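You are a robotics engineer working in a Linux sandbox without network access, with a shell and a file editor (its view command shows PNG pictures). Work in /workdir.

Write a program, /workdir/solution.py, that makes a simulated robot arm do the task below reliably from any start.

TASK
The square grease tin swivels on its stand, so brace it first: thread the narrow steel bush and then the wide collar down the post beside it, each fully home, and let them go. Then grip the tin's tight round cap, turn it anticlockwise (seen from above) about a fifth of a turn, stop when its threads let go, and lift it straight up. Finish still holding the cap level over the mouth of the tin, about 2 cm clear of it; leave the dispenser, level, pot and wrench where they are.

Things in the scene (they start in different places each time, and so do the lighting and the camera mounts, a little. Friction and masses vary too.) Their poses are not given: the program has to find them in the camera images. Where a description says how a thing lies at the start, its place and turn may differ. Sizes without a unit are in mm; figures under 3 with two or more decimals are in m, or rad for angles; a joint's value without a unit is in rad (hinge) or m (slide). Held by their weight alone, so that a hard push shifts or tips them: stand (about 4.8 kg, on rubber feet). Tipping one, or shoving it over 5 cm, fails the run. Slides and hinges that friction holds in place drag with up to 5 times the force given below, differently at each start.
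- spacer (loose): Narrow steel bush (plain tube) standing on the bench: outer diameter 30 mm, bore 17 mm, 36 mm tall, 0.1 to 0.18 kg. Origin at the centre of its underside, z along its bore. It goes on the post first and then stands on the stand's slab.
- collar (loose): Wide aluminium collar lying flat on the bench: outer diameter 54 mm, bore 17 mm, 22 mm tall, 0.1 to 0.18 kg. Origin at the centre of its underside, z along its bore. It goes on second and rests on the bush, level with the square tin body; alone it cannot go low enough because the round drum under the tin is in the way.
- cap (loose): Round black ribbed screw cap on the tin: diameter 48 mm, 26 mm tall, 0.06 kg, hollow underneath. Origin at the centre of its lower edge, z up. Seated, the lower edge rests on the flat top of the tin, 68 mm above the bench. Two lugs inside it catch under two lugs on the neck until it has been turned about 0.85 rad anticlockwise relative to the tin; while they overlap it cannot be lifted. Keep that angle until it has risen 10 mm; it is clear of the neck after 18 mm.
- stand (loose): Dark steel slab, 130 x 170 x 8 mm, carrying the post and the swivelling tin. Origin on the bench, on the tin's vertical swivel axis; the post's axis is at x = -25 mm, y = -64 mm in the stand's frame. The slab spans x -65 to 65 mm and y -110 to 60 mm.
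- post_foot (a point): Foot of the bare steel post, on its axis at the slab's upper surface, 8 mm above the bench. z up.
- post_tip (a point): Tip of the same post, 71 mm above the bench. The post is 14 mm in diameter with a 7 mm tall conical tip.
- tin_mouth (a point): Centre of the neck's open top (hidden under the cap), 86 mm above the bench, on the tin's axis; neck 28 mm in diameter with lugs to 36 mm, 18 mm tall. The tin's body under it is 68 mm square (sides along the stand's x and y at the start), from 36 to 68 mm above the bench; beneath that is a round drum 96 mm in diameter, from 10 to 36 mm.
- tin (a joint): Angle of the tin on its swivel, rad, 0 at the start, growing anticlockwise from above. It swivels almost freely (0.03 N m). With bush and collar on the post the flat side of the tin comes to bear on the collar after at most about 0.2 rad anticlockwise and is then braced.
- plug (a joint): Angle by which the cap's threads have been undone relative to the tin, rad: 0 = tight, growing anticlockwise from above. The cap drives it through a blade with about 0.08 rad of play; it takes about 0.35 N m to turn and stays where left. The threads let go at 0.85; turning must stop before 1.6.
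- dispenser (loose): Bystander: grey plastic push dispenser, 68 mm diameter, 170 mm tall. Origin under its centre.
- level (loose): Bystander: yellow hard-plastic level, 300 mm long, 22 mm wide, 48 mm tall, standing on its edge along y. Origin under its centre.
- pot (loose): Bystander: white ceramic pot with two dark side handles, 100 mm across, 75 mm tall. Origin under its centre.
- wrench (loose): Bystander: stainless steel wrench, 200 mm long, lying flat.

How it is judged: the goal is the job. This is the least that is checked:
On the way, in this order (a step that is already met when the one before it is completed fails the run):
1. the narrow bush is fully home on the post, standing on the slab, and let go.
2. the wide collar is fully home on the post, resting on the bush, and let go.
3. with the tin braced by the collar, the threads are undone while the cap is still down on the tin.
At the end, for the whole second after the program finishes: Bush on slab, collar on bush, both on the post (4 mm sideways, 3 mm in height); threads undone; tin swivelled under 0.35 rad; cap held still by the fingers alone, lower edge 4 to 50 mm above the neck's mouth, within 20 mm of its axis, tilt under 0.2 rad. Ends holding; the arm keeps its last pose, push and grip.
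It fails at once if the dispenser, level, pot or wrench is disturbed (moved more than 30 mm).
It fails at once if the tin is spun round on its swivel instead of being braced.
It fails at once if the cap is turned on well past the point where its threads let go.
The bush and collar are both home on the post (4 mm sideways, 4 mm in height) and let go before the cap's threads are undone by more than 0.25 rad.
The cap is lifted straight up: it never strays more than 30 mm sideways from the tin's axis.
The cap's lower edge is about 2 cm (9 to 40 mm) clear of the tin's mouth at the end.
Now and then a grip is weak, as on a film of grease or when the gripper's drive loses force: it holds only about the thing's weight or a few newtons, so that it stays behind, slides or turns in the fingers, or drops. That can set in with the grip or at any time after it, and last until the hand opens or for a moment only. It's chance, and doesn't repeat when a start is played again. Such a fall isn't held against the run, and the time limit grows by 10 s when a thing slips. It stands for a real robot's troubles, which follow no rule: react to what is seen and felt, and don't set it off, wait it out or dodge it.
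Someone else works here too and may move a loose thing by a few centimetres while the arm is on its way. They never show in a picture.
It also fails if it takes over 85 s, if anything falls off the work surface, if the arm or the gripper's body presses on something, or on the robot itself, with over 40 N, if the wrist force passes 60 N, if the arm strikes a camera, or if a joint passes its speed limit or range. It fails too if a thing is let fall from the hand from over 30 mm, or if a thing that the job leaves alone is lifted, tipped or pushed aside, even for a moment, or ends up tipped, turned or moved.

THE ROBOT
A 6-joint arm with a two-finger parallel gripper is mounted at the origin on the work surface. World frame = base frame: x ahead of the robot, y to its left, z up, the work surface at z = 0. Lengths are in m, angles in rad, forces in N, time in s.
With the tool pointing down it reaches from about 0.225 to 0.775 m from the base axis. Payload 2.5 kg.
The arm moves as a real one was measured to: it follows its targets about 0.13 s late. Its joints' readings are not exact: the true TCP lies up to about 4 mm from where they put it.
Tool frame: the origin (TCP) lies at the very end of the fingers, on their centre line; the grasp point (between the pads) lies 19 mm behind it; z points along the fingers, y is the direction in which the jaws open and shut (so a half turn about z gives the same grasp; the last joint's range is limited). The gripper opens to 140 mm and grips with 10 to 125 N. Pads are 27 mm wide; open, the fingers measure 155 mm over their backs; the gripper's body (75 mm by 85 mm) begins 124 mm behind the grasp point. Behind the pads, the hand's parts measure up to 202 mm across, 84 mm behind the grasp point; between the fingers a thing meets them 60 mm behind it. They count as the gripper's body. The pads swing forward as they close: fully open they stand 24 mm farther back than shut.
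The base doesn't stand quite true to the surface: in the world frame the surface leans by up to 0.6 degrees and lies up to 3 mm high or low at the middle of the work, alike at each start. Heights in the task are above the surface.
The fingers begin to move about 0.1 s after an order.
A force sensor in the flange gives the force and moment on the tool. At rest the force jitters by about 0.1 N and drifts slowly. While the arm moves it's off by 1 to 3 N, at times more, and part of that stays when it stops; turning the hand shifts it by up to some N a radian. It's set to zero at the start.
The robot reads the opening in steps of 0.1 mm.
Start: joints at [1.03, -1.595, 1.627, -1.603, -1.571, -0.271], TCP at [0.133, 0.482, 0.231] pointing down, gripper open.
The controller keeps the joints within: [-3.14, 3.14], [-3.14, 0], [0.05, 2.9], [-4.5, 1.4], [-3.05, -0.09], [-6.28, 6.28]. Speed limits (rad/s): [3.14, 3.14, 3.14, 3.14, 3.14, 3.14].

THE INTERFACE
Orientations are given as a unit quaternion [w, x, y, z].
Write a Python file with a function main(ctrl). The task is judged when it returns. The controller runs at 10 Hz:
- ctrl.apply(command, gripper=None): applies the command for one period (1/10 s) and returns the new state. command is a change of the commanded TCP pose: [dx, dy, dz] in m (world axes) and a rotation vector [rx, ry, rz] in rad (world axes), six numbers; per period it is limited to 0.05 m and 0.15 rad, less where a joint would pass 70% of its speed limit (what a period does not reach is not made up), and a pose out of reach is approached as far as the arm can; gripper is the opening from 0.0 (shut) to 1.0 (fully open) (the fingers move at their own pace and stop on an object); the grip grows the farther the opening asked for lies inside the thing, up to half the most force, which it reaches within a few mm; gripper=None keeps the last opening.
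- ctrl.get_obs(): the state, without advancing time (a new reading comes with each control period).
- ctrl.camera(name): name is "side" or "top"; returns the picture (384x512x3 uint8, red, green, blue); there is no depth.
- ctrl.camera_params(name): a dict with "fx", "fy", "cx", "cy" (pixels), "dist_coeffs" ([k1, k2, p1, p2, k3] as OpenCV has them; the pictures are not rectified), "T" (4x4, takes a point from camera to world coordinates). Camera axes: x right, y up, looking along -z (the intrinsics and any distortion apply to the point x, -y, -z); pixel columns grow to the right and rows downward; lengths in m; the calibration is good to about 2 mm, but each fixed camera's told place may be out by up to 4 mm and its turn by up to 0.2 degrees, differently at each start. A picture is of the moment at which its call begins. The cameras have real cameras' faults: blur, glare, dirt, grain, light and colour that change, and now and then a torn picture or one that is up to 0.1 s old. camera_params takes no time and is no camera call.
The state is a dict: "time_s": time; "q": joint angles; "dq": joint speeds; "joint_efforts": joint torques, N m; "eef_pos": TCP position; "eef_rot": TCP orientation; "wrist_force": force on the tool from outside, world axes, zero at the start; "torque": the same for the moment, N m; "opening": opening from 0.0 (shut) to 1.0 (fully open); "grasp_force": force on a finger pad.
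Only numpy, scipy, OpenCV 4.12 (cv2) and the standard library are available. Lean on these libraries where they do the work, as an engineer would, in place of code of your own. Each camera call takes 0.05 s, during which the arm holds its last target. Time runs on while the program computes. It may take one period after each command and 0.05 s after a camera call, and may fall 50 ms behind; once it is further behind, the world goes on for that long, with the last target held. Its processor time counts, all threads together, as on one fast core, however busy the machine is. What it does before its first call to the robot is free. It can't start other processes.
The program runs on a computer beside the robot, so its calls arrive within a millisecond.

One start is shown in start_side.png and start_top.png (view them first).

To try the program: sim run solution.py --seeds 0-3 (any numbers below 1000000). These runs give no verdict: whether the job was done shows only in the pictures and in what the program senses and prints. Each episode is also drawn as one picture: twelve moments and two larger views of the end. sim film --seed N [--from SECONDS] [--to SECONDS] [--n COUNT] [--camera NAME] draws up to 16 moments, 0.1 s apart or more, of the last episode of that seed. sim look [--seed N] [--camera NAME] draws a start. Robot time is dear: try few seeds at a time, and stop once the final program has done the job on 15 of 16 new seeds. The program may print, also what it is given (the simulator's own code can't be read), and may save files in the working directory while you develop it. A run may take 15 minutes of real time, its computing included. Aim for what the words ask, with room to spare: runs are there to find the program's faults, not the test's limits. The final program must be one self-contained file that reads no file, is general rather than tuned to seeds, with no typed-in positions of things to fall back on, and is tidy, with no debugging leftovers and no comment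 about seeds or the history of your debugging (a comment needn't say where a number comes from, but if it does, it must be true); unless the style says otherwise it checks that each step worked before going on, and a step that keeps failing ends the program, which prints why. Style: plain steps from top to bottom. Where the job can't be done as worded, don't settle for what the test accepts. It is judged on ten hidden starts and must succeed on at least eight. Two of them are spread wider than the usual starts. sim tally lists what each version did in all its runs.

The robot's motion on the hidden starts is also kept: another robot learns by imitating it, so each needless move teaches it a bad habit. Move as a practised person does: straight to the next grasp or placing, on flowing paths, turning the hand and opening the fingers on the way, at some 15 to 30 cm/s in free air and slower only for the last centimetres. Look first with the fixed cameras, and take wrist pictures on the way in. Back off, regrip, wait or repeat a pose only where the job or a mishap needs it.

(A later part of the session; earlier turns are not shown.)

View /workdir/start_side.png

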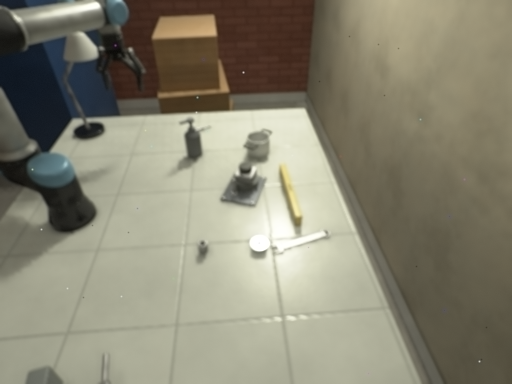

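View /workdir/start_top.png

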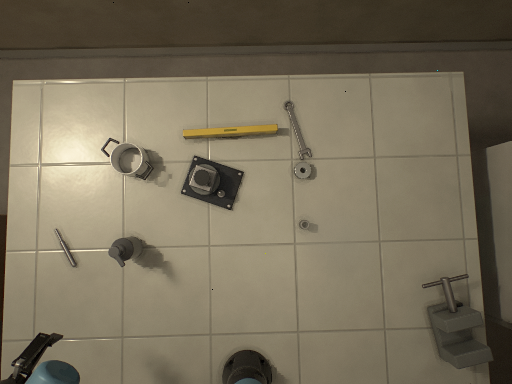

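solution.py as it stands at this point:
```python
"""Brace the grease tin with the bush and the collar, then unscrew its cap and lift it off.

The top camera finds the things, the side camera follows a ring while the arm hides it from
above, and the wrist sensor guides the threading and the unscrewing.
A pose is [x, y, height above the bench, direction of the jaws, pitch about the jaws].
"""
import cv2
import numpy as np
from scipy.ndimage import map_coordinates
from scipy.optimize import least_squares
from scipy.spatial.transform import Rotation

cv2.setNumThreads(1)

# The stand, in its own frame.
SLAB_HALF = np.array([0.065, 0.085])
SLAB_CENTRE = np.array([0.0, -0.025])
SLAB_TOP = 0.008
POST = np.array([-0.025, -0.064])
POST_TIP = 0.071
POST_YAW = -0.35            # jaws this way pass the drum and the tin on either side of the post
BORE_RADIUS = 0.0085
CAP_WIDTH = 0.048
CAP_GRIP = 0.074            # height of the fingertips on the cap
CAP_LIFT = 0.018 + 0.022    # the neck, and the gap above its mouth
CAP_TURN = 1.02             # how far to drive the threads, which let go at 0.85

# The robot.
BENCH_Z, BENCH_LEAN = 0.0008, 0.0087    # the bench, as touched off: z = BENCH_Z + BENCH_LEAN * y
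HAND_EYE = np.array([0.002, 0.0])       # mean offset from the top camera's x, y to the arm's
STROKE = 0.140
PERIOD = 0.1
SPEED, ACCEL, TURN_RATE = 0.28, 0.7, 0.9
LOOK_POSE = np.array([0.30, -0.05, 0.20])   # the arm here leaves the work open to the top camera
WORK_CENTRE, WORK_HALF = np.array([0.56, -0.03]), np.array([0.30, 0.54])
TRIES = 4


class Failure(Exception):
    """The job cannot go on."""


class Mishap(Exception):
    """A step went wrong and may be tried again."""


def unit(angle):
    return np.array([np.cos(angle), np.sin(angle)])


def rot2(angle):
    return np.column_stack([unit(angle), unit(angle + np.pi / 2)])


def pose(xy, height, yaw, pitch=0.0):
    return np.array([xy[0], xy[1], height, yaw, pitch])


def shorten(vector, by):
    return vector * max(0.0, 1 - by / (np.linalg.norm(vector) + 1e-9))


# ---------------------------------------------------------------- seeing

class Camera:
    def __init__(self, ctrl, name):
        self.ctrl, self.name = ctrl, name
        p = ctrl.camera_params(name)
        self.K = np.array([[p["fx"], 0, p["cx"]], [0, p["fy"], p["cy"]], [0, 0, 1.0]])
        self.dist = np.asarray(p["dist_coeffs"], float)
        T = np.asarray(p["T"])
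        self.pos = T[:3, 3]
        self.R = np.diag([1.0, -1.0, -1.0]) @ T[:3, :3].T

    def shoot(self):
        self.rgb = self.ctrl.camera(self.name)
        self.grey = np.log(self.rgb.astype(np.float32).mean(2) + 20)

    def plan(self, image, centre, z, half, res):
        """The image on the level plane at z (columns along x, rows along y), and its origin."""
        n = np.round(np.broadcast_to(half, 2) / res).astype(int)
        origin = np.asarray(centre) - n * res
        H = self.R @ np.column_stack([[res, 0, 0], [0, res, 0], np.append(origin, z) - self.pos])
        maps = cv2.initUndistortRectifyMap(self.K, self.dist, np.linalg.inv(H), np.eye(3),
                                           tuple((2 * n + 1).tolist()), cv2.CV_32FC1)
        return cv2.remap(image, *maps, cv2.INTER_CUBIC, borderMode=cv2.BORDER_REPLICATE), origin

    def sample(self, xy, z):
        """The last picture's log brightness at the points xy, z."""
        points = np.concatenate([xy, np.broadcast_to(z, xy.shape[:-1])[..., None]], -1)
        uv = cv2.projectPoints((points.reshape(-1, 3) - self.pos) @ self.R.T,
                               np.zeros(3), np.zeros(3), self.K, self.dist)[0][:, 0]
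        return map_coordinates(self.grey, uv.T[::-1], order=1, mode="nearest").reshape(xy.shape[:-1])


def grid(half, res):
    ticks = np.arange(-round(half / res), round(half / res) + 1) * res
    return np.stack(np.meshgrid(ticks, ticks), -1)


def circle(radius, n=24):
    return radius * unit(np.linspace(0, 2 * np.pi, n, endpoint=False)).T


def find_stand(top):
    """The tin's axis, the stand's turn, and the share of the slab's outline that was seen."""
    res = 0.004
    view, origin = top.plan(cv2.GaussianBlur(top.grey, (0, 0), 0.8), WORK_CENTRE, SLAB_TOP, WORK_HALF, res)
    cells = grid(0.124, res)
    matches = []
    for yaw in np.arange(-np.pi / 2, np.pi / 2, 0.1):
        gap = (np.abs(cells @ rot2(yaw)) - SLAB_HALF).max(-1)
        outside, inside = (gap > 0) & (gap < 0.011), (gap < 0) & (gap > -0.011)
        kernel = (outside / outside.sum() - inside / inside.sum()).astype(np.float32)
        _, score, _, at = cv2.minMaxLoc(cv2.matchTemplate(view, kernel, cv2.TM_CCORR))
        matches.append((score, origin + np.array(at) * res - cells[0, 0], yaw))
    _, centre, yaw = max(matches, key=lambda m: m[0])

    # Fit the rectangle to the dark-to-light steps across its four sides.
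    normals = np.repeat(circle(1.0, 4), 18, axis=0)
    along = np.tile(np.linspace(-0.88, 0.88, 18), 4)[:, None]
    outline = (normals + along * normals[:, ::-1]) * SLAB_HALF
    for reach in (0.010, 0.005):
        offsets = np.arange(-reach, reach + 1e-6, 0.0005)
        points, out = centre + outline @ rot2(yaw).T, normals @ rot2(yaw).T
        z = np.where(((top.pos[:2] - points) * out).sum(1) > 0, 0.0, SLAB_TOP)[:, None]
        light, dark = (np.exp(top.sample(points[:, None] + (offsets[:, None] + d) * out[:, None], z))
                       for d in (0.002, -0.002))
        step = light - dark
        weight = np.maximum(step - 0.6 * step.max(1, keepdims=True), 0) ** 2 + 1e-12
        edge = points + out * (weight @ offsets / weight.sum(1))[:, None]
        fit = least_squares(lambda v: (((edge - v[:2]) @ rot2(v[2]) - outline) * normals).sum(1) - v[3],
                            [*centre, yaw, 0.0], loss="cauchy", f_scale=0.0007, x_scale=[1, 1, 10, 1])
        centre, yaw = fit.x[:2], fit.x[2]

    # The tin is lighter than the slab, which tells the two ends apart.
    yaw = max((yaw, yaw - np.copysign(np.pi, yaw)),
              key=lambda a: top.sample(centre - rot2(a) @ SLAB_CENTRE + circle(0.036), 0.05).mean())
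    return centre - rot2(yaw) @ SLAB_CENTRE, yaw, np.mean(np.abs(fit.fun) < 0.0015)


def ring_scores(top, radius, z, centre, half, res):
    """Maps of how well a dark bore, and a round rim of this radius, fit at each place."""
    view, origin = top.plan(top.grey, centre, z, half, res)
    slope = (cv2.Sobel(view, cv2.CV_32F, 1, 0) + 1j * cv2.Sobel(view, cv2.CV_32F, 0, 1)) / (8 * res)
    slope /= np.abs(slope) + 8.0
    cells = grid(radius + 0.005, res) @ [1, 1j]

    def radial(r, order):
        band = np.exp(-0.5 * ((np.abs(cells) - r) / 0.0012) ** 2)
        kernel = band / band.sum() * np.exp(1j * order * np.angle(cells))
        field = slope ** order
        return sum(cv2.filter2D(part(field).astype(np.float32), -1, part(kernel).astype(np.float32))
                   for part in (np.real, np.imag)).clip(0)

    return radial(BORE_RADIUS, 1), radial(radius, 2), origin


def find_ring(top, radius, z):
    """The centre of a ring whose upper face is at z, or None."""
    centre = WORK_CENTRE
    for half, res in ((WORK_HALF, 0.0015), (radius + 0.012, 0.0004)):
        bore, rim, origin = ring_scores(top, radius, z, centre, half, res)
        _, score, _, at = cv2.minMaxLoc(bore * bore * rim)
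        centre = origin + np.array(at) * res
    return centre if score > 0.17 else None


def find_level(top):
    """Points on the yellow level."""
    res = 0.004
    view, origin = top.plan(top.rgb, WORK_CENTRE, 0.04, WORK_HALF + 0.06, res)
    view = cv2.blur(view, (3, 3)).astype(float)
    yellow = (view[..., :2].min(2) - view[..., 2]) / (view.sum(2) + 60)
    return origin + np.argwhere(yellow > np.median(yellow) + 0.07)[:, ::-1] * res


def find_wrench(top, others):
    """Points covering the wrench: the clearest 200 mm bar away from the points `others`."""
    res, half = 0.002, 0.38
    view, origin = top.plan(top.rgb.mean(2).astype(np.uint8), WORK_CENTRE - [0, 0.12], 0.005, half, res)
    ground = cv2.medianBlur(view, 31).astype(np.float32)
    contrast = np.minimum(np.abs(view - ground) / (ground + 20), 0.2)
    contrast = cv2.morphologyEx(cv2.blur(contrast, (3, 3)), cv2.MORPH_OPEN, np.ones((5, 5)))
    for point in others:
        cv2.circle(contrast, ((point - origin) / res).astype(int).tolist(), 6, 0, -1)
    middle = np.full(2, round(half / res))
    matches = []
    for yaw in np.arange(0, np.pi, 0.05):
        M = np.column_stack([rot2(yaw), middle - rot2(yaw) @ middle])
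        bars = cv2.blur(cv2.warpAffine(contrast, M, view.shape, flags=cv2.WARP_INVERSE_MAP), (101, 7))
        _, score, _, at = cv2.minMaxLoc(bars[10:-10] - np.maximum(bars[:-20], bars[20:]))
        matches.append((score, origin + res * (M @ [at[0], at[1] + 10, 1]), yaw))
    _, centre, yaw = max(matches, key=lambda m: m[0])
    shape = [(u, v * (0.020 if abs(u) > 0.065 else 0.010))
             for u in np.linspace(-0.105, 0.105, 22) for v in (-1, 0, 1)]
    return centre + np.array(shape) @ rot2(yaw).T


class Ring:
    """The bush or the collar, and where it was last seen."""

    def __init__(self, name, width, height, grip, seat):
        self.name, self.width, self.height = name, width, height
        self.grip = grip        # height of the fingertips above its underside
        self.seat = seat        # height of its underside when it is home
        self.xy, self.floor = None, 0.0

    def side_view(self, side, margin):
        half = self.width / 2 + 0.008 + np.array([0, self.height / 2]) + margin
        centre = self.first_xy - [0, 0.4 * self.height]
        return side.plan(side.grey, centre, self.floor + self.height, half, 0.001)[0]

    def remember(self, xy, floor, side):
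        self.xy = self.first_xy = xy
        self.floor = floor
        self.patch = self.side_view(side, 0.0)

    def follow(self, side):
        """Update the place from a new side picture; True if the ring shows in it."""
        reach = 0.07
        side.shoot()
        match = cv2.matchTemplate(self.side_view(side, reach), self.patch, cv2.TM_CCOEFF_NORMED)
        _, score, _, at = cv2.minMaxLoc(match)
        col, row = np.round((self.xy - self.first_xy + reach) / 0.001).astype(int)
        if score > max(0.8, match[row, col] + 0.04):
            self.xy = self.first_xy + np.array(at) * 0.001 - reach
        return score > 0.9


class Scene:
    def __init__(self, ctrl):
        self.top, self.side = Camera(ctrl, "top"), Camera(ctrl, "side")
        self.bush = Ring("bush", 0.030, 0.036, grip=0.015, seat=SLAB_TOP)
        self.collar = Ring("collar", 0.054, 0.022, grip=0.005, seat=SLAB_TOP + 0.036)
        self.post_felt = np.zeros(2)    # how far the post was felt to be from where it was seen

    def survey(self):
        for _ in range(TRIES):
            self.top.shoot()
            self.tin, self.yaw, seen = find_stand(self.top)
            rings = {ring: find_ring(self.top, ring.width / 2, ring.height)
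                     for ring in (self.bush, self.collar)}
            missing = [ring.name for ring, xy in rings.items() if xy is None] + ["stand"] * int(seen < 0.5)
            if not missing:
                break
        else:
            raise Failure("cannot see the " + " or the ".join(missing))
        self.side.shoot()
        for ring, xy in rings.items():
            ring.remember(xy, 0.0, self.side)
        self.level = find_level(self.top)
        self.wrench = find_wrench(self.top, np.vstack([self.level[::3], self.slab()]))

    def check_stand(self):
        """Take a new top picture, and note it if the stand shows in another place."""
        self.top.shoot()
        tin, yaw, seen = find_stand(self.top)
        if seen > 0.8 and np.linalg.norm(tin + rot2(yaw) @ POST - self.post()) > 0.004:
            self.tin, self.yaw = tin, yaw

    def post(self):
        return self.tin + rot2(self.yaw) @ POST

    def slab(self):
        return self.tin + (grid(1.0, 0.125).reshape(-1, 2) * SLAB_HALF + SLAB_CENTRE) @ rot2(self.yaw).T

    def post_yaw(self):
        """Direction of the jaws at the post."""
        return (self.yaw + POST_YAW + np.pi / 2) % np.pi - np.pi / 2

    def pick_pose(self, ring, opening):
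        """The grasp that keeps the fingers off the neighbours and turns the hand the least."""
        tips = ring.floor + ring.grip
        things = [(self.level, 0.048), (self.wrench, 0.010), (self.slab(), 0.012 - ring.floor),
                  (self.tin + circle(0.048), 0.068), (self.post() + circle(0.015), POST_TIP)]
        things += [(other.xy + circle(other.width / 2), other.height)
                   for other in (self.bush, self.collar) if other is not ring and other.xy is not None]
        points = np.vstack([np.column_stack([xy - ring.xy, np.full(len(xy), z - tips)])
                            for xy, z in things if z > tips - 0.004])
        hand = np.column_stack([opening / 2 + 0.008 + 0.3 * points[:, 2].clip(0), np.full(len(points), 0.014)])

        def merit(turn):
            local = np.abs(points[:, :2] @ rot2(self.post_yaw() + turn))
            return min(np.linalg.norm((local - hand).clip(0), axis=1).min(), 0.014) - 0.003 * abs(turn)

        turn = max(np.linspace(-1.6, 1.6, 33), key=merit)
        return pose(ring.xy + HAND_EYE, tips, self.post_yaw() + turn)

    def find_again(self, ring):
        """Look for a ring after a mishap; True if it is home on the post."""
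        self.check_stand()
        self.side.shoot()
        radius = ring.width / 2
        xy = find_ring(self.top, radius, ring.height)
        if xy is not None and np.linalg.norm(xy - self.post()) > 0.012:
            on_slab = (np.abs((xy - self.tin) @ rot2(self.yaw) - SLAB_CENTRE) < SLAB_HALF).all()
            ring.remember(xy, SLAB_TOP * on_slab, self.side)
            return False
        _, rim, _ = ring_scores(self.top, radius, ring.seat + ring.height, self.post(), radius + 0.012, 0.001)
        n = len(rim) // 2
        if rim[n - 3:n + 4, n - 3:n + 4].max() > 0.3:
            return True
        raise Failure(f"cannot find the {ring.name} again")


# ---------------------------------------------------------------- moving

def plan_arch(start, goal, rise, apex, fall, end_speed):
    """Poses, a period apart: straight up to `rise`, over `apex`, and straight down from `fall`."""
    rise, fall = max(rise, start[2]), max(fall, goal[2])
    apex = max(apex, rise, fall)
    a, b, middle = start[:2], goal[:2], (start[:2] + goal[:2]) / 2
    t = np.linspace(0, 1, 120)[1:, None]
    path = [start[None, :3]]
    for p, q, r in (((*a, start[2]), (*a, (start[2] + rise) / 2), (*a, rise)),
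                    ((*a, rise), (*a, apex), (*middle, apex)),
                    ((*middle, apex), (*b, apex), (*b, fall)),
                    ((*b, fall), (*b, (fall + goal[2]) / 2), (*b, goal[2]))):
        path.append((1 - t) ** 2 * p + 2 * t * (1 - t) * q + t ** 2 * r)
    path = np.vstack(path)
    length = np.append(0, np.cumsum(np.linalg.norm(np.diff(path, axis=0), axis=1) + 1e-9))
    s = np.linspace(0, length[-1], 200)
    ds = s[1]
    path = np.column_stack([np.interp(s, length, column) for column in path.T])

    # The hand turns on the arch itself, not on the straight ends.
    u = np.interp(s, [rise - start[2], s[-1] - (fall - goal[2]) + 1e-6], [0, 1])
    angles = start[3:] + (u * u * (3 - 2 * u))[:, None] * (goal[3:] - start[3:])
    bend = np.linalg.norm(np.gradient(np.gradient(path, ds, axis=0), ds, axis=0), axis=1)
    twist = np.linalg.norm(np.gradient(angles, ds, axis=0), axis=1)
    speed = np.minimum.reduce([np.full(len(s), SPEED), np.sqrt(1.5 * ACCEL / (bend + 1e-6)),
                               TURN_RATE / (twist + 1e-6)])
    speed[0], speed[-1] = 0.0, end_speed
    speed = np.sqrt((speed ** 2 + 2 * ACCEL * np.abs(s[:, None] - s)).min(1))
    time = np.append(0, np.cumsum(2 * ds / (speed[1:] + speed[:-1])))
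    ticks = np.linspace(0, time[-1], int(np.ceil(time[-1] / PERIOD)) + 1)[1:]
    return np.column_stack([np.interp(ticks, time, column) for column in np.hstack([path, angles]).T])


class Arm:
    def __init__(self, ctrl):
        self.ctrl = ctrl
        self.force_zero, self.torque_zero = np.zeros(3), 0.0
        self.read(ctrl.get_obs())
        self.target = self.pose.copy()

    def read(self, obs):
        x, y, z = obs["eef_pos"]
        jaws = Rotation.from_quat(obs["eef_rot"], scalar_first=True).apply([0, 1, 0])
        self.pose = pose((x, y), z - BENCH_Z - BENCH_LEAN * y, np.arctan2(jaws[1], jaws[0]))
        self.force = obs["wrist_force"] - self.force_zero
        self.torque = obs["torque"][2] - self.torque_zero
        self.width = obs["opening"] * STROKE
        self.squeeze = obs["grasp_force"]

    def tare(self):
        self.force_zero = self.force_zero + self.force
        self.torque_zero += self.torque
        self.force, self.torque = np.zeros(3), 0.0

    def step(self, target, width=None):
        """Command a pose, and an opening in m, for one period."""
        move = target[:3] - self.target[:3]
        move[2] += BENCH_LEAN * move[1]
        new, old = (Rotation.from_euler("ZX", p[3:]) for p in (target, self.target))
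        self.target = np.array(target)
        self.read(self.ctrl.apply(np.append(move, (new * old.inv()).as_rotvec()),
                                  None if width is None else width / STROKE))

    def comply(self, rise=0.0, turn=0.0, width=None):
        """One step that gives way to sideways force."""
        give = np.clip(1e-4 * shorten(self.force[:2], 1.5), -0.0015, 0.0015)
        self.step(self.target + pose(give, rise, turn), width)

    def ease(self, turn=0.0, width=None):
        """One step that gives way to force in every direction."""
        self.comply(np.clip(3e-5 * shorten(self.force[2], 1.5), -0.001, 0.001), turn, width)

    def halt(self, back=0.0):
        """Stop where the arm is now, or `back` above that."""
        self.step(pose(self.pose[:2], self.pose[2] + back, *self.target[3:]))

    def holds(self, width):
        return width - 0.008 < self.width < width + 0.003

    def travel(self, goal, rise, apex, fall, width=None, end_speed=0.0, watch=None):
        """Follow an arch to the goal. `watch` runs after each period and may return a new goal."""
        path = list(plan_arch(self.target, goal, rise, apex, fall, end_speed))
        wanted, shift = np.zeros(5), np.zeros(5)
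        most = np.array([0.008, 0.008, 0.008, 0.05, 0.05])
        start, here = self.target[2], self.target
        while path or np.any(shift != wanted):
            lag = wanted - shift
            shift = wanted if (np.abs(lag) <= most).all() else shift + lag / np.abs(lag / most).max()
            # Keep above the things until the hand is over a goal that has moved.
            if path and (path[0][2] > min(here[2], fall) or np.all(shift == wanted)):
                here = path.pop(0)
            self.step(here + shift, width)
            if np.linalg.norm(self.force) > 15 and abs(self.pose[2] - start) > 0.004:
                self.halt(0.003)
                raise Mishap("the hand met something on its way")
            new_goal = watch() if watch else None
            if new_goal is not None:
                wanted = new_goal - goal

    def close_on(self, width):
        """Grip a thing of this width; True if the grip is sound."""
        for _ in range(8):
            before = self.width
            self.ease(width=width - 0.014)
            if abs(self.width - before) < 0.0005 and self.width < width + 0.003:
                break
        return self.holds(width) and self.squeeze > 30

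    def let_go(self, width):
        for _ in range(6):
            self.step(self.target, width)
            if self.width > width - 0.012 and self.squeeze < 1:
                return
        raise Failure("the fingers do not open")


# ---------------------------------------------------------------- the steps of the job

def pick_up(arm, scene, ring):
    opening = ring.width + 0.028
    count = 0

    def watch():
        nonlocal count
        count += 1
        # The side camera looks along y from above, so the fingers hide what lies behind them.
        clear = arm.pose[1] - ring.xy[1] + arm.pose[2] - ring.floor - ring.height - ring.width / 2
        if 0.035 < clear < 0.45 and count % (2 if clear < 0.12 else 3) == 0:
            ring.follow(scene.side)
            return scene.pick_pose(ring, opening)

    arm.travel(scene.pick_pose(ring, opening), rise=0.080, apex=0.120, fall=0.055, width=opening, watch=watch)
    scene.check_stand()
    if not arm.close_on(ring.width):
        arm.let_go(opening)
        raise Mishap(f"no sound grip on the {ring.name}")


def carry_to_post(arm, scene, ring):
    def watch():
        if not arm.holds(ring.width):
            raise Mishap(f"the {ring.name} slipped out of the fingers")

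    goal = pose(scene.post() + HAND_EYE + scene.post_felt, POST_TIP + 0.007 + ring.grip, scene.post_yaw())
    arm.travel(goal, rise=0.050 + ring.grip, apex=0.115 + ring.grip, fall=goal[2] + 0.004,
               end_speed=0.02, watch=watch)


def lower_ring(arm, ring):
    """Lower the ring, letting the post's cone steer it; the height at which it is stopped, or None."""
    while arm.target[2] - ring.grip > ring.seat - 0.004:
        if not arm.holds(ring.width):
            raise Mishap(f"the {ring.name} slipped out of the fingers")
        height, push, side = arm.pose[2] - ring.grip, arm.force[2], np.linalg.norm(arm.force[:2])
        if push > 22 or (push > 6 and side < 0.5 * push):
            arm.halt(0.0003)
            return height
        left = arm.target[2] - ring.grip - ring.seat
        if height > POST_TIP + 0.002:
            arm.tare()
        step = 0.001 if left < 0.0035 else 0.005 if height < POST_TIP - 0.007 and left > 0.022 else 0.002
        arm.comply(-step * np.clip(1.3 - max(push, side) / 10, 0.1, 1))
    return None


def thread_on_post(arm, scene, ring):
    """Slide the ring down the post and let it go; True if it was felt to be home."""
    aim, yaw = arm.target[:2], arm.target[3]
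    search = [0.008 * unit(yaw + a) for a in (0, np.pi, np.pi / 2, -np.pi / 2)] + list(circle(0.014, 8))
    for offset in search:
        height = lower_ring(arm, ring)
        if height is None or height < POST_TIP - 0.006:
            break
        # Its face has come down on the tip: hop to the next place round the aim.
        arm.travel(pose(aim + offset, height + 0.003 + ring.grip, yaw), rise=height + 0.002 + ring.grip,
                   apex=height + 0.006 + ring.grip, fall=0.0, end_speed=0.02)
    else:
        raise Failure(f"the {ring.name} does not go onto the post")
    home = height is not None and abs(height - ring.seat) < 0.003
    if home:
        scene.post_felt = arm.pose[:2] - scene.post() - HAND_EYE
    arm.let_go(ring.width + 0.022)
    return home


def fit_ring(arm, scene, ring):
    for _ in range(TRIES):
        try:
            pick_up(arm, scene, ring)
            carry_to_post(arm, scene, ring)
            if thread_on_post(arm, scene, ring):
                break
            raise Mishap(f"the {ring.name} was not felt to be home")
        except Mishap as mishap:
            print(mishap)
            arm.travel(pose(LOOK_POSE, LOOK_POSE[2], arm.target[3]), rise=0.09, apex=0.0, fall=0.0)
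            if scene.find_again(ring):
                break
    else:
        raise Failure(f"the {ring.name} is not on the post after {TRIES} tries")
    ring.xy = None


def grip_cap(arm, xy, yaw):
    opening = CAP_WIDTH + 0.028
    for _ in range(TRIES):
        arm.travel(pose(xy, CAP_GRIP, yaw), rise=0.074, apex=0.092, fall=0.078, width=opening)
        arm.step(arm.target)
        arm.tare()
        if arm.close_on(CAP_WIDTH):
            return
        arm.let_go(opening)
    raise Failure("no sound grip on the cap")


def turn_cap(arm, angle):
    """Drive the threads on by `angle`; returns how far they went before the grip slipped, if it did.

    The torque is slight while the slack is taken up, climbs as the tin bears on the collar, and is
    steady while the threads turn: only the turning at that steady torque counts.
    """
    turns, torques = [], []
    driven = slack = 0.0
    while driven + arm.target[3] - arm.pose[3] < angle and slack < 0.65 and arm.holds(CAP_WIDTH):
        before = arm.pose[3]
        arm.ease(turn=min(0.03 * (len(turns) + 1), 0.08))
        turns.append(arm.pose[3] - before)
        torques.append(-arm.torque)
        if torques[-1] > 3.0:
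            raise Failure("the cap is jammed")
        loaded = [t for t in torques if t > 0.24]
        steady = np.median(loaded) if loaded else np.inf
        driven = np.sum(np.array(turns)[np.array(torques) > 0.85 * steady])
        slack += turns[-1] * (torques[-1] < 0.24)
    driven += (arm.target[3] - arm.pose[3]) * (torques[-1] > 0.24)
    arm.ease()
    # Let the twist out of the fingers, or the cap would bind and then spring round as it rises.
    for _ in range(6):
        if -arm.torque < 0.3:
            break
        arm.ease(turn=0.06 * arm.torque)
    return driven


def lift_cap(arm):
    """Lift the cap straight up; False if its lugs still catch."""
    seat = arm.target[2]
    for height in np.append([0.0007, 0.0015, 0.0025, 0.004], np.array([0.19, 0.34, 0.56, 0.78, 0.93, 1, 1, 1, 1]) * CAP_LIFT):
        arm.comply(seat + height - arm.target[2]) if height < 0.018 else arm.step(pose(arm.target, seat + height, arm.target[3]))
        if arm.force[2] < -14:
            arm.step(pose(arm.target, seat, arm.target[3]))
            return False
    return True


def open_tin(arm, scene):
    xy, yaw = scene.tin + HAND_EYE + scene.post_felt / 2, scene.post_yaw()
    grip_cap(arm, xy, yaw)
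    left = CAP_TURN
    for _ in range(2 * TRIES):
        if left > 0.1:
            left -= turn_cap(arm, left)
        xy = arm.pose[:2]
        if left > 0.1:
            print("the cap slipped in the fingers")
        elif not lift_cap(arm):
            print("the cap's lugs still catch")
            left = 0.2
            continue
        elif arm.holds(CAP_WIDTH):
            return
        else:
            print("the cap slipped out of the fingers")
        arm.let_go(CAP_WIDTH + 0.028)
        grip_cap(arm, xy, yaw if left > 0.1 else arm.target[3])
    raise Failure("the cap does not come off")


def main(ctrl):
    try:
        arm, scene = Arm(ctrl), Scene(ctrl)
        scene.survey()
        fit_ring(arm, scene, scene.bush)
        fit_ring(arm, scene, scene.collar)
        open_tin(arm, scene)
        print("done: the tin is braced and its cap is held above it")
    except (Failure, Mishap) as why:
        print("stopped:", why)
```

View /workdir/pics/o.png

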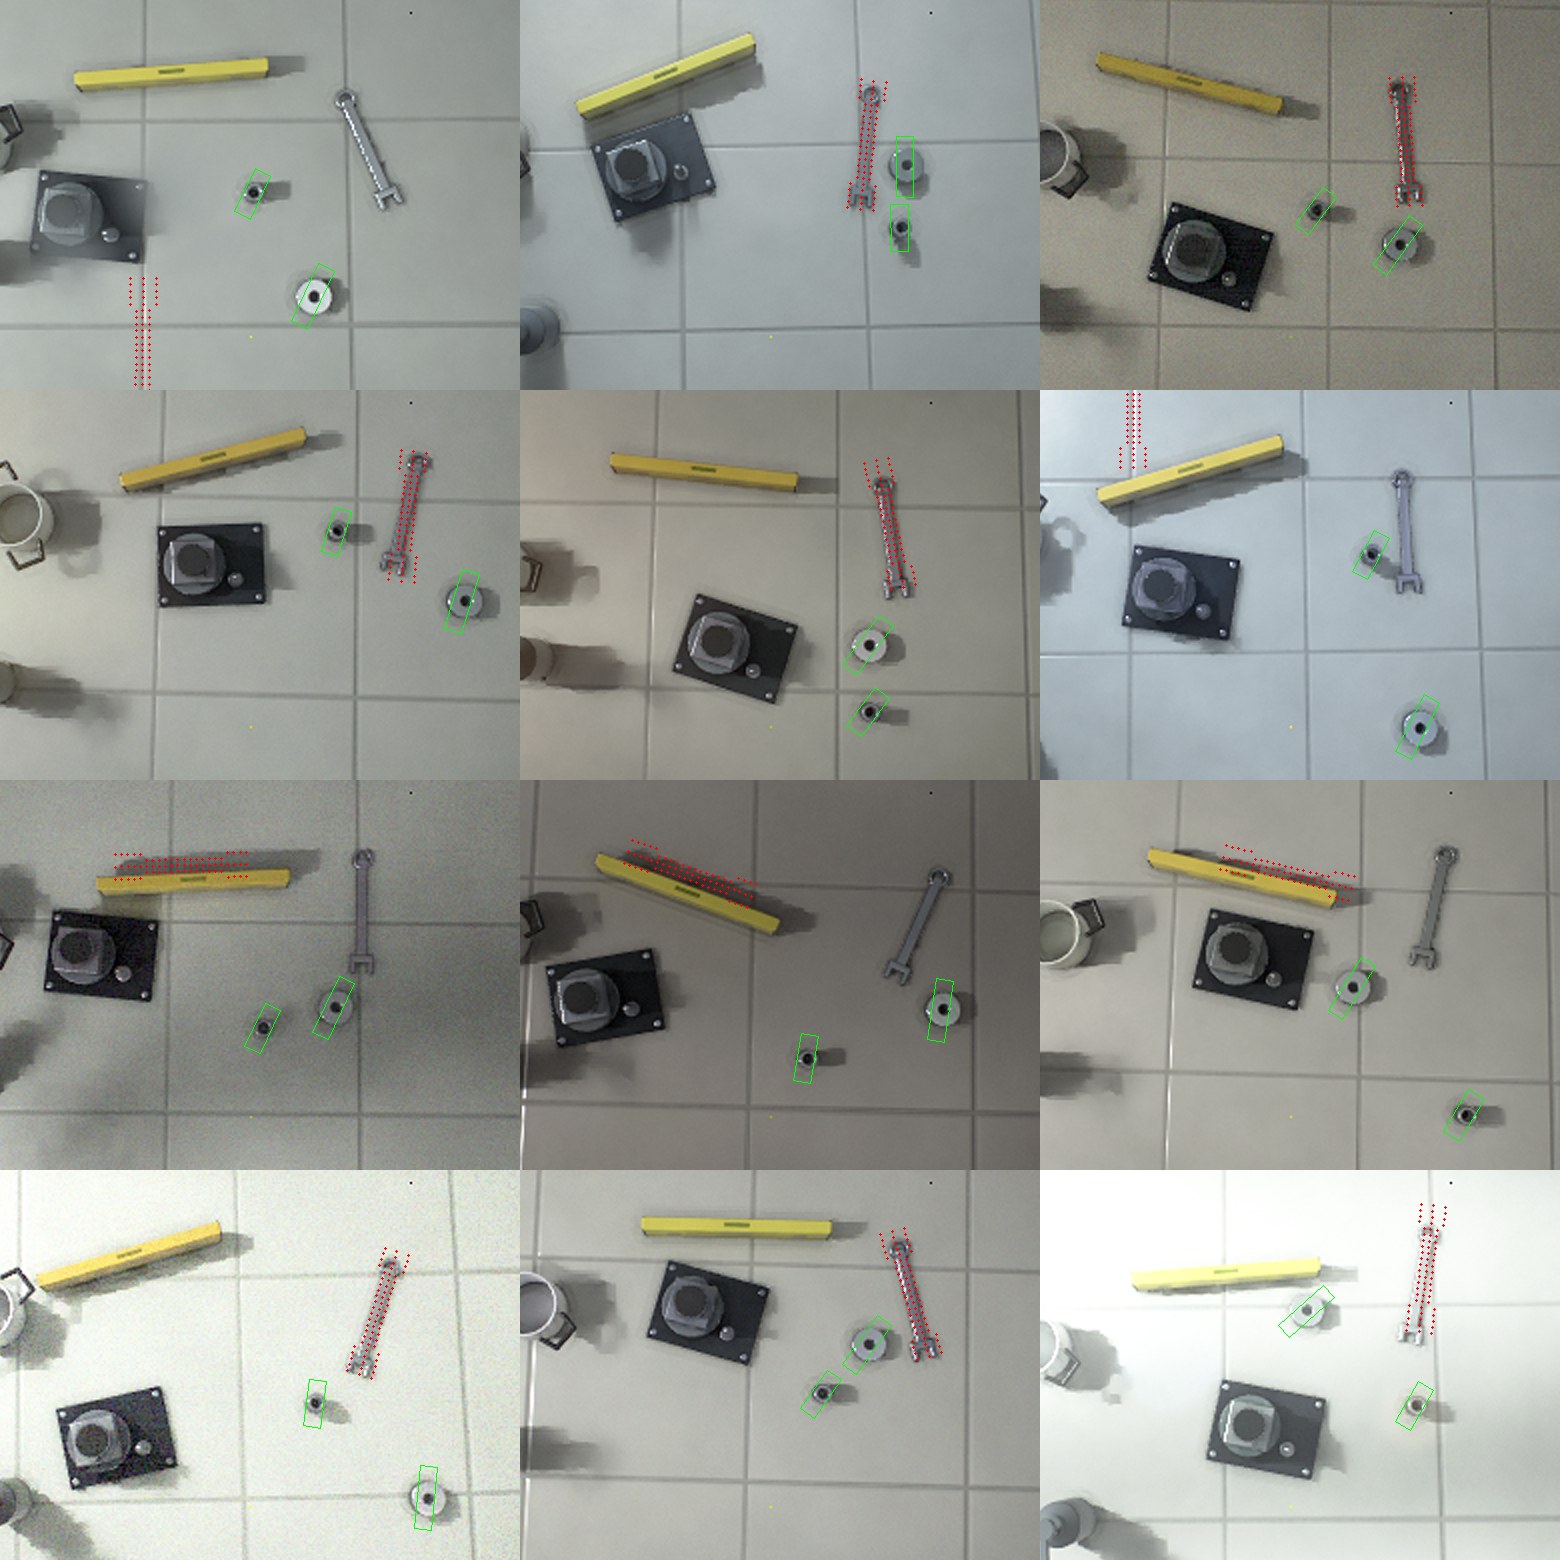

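```bash
cd /workdir; python3 - <<'E'
s=open('solution.py').read()
a=s.index('def find_wrench');b=s.index('class Ring')
s=s[:a]+'''def find_wrench(top, others):
    """Points covering the wrench: a shaft with a head at each end, away from the points `others`."""
    res, half = 0.003, 0.36
    view, origin = top.plan(top.grey, WORK_CENTRE - [0, 0.15], 0.005, half, res)
    edges = np.minimum(np.hypot(cv2.Sobel(view, cv2.CV_32F, 1, 0), cv2.Sobel(view, cv2.CV_32F, 0, 1)), 1.5)
    # Only edges that crowd together count, which leaves out tile joints and shadows.
    edges = cv2.morphologyEx(cv2.morphologyEx(edges, cv2.MORPH_CLOSE, np.ones((5, 5))),
                             cv2.MORPH_OPEN, np.ones((6, 6)))
    for point in others:
        cv2.circle(edges, ((point - origin) / res).astype(int).tolist(), 5, 0, -1)
    middle = np.full(2, round(half / res))
    matches = []
    for yaw in np.arange(0, np.pi, 0.05):
        M = np.column_stack([rot2(yaw), middle - rot2(yaw) @ middle])
        turned = cv2.warpAffine(edges, M, view.shape, flags=cv2.WARP_INVERSE_MAP)
        shaft, head = cv2.blur(turned, (45, 7)), cv2.blur(turned, (11, 11))
        _, score, _, at = cv2.minMaxLoc(shaft[:, 28:-28] ** 2 * head[:, :-56] * head[:, 56:])
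        matches.append((score, origin + res * (M @ [at[0] + 28, at[1], 1]), yaw))
    _, centre, yaw = max(matches, key=lambda m: m[0])
    shape = [(u, v * (0.020 if abs(u) > 0.065 else 0.010))
             for u in np.linspace(-0.105, 0.105, 22) for v in (-1, 0, 1)]
    return centre + np.array(shape) @ rot2(yaw).T


'''+s[b:]
s=s.replace('''        self.wrench = find_wrench(self.top, np.vstack([self.level[::3], self.slab()]))''','''        self.wrench = find_wrench(self.top, np.vstack([self.level, self.slab(), self.bush.outline(),
                                                       self.collar.outline()]))''')
s=s.replace('''    def side_view(self''','''    def outline(self):
        return self.xy + circle(self.width / 2)

    def side_view(self''').replace("(other.xy + circle(other.width / 2), other.height)","(other.outline(), other.height)")
s=s.replace("0.28, 0.7, 0.9","0.28, 0.55, 0.9")
open('solution.py','w').write(s)
E
python3 dev/t3.py | head -3
```

View /workdir/pics/o.png

```text
0.18 [0.5751 0.1978] -0.1 [ 0.6057 -0.0825] [ 0.4475 -0.1736] [0.2873 0.     0.4889 0.    ]
0.18 [0.6408 0.1413] 0.31 [ 0.5435 -0.2696] [ 0.6421 -0.2842] [0.3275 0.     0.3534 0.    ]
0.17 [0.5131 0.0679] -0.288 [ 0.5795 -0.1219] [ 0.5277 -0.2535] [0.2701 0.     0.3189 0.    ]
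```

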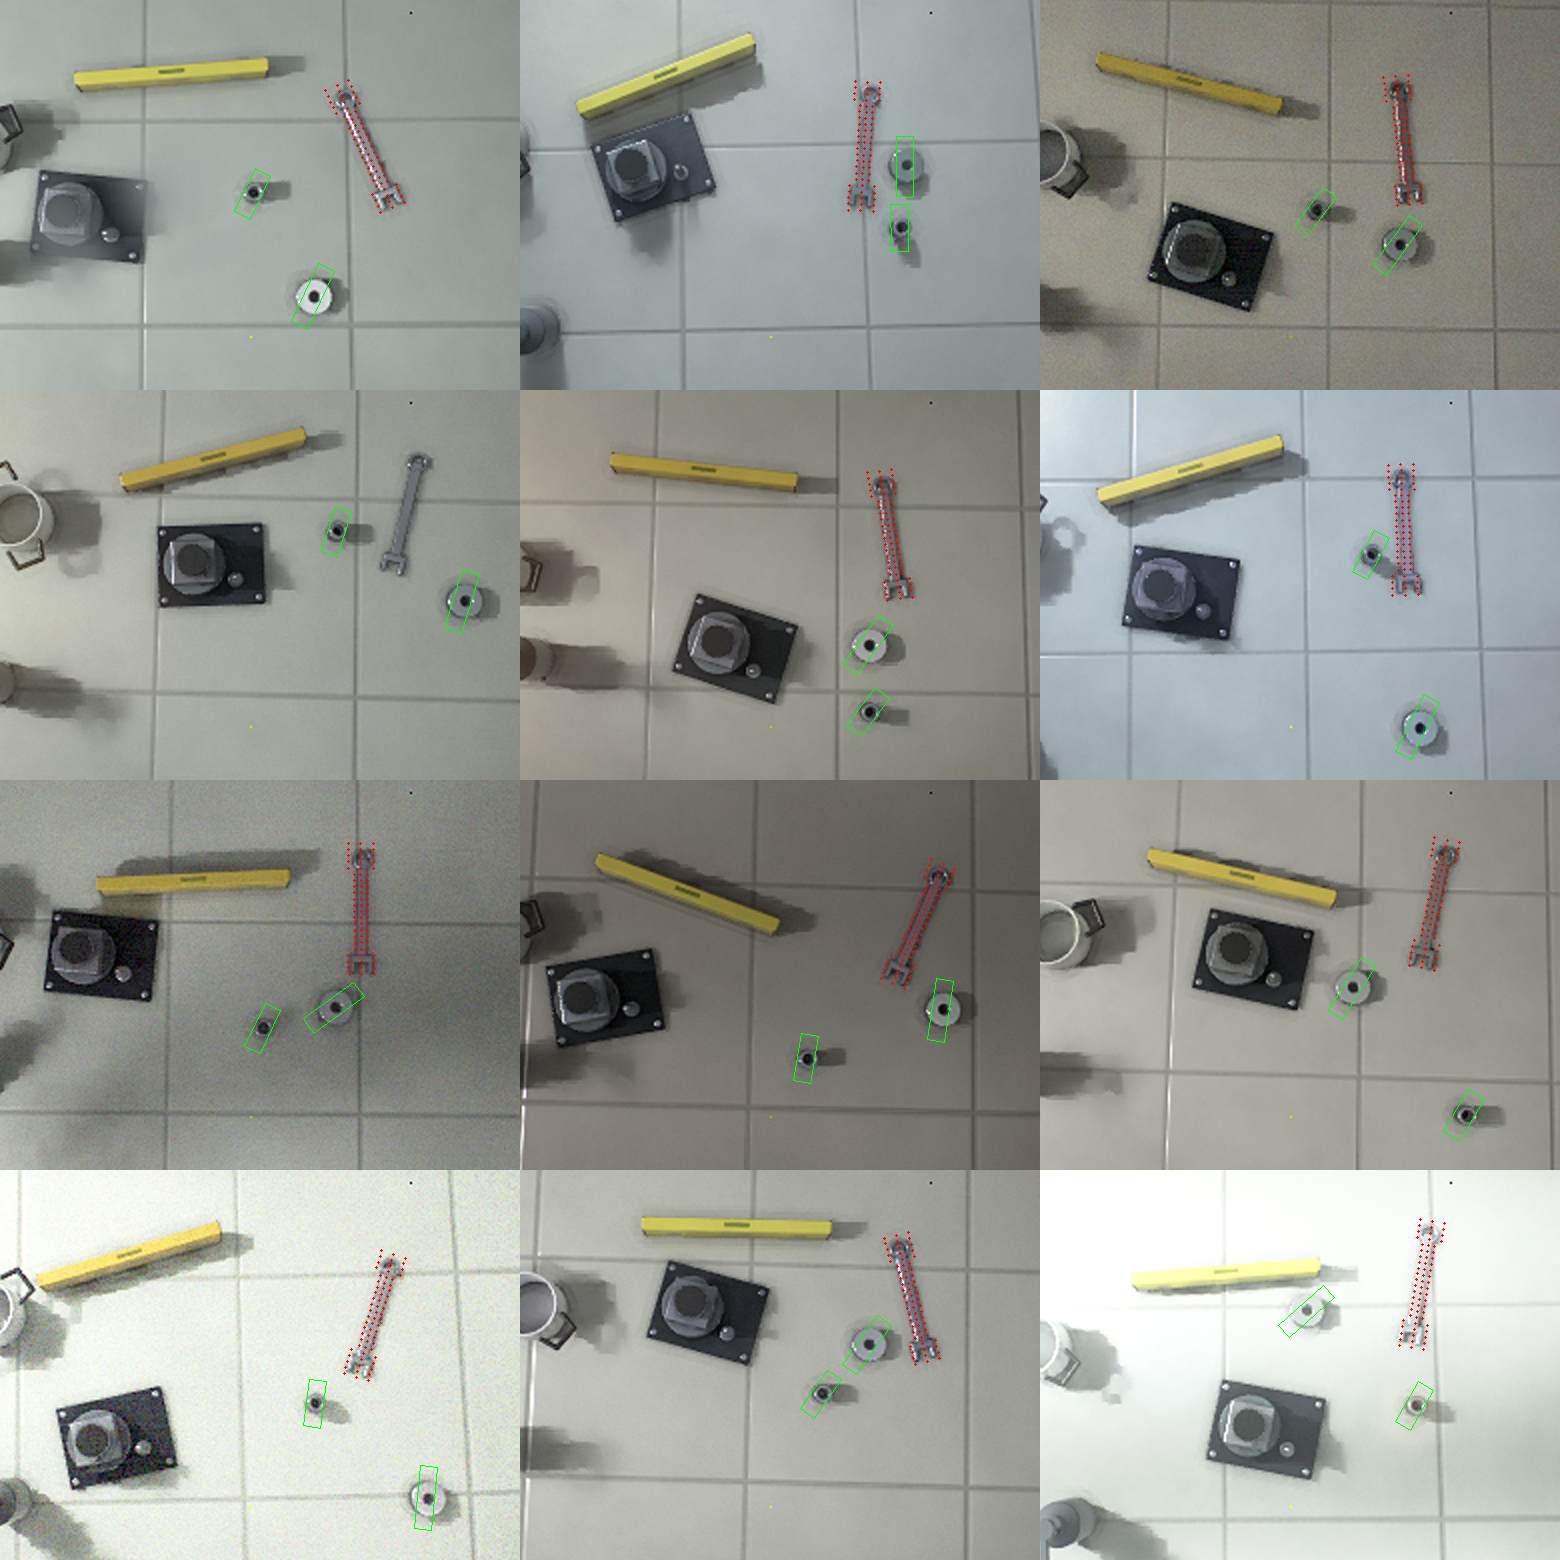

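```bash
cd /workdir; python3 - <<'E'
s=open('solution.py').read()
s=s.replace('res, half = 0.003, 0.36','res, half = 0.003, 0.30').replace('WORK_CENTRE - [0, 0.15]','WORK_CENTRE + [0.06, -0.17]')
open('solution.py','w').write(s)
E
cat > dev/hook.py <<'E'

_f=lambda v:np.round(np.asarray(v)*1e3,1).tolist()
def _wrap(name,after):
    f=globals()[name]
    def g(*a,**k):
        r=f(*a,**k);after(r,*a);return r
    globals()[name]=g
_S={}
def _t(arm): return round(arm.ctrl.get_obs()['time_s'],1)
_wrap('pick_up',lambda r,arm,s,ring:(_S.update(s=s),print(_t(arm),'pick',ring.name,_f(ring.xy),'moved',_f(ring.xy-ring.first_xy),'yaw',round(arm.target[3],2),round(s.post_yaw(),2),'w',_f(arm.width))))
_wrap('lower_ring',lambda r,arm,ring:print(_t(arm),'lower',ring.name,None if r is None else _f(r),'off',_f(arm.pose[:2]-_S['s'].post()),'post',_f(_S['s'].post())))
_wrap('turn_cap',lambda r,arm,a:print(_t(arm),'turn',round(r,2),'yaw',round(arm.pose[3]-_S['s'].post_yaw(),2),'off',_f(arm.pose[:2]-_S['s'].tin),'tin',_f(_S['s'].tin),'tq',round(max(-l[2]['torque'][2] for l in arm.ctrl.log),2)))
E
cat > dev/go.sh <<'E'
cd /workdir; cat solution.py dev/hook.py $2 dev/rec.py > dev/run.py; sim run dev/run.py --seeds $1 | grep -v '^  printed' | sed 's/(forces smoothed.*limit)//'
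E
bash dev/go.sh 0-3
```

```text
seed 0: ran (23.65 s, 0.1 s of it while the program computed)
  peaks : {'wrist_N': 22.09, 'joint_speed': 0.25}
    4.5 pick bush [605.7, -82.5] moved [0.0, 0.0] yaw -0.45 -0.45 w 26.7
    9.2 lower bush 8.6 off [0.9, 1.1] post [543.8, 136.6]
    12.8 pick collar [447.5, -173.6] moved [0.0, 0.0] yaw -0.45 -0.45 w 50.6
    16.8 lower collar 45.2 off [0.9, 1.7] post [543.8, 136.6]
    20.9 turn 1.06 yaw 1.33 off [-4.0, 2.0] tin [575.1, 197.8] tq 0.89
    done: the tin is braced and its cap is held above it
    key 4878235
seed 1: ran (25.57 s, 0.12 s of it while the program computed)
  peaks : {'wrist_N': 16.34, 'joint_speed': 0.29}
    5.0 pick bush [543.5, -269.6] moved [0.0, 0.0] yaw -0.04 -0.04 w 26.8
    7.8 lower bush 71.2 off [2.7, -0.2] post [636.5, 72.7]
    10.8 lower bush 8.9 off [10.0, 1.9] post [636.5, 72.7]
    14.4 pick collar [642.1, -284.2] moved [0.0, 0.0] yaw -0.04 -0.04 w 50.3
    18.6 lower collar 44.9 off [10.3, 2.4] post [636.5, 72.7]
    22.9 turn 1.06 yaw 1.25 off [4.6, -1.5] tin [640.8, 141.3] tq 1.19
    done: the tin is braced and its cap is held above it
    key 4719160
seed 2: ran (29.11 s, 0.11 s of it while the program computed)
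  peaks : {'wrist_N': 31.88, 'joint_speed': 0.28}; upsets: ['spacer was moved 19 mm at 3.2 s']
    4.6 pick bush [595.5, -129.9] moved [16.0, -8.0] yaw -0.64 -0.64 w 26.2
    9.0 lower bush 8.5 off [1.8, 0.8] post [471.0, 13.6]
    12.3 pick collar [527.7, -253.5] moved [0.0, 0.0] yaw -0.64 -0.64 w 50.4
    16.2 lower collar 44.9 off [2.0, 1.1] post [471.0, 13.6]
    19.2 turn 0.0 yaw 0.78 off [0.2, 1.3] tin [513.1, 67.9] tq 0.08
    the cap slipped in the fingers
    22.5 turn 0.0 yaw 0.79 off [0.1, 1.4] tin [513.1, 67.9] tq 0.4
    the cap slipped in the fingers
    26.4 turn 1.06 yaw 1.07 off [-0.4, 2.3] tin [513.1, 67.9] tq 1.03
    done: the tin is braced and its cap is held above it
    key 4814323
seed 3: ran (24.16 s, 0.11 s of it while the program computed)
  peaks : {'wrist_N': 16.7, 'joint_speed': 0.25}; upsets: ['spacer was moved 25 mm at 3.0 s']
    5.0 pick bush [659.7, -165.8] moved [-12.0, 21.0] yaw -0.3 -0.3 w 25.5
    9.4 lower bush 8.5 off [2.2, 0.1] post [592.1, -29.3]
    13.0 pick collar [566.0, -387.4] moved [0.0, 0.0] yaw -0.3 -0.3 w 50.2
    17.3 lower collar 44.9 off [2.3, 2.5] post [592.1, -29.3]
    21.5 turn 1.06 yaw 1.31 off [3.7, 3.2] tin [613.5, 36.0] tq 1.07
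    done: the tin is braced and its cap is held above it
    key 4957457
seed 0 drawn, picture: /workdir/pics/film_20_0.png
seed 1 drawn, picture: /workdir/pics/film_20_1.png
seed 2 drawn, picture: /workdir/pics/film_20_2.png
seed 3 drawn, picture: /workdir/pics/film_20_3.png
4 run
```

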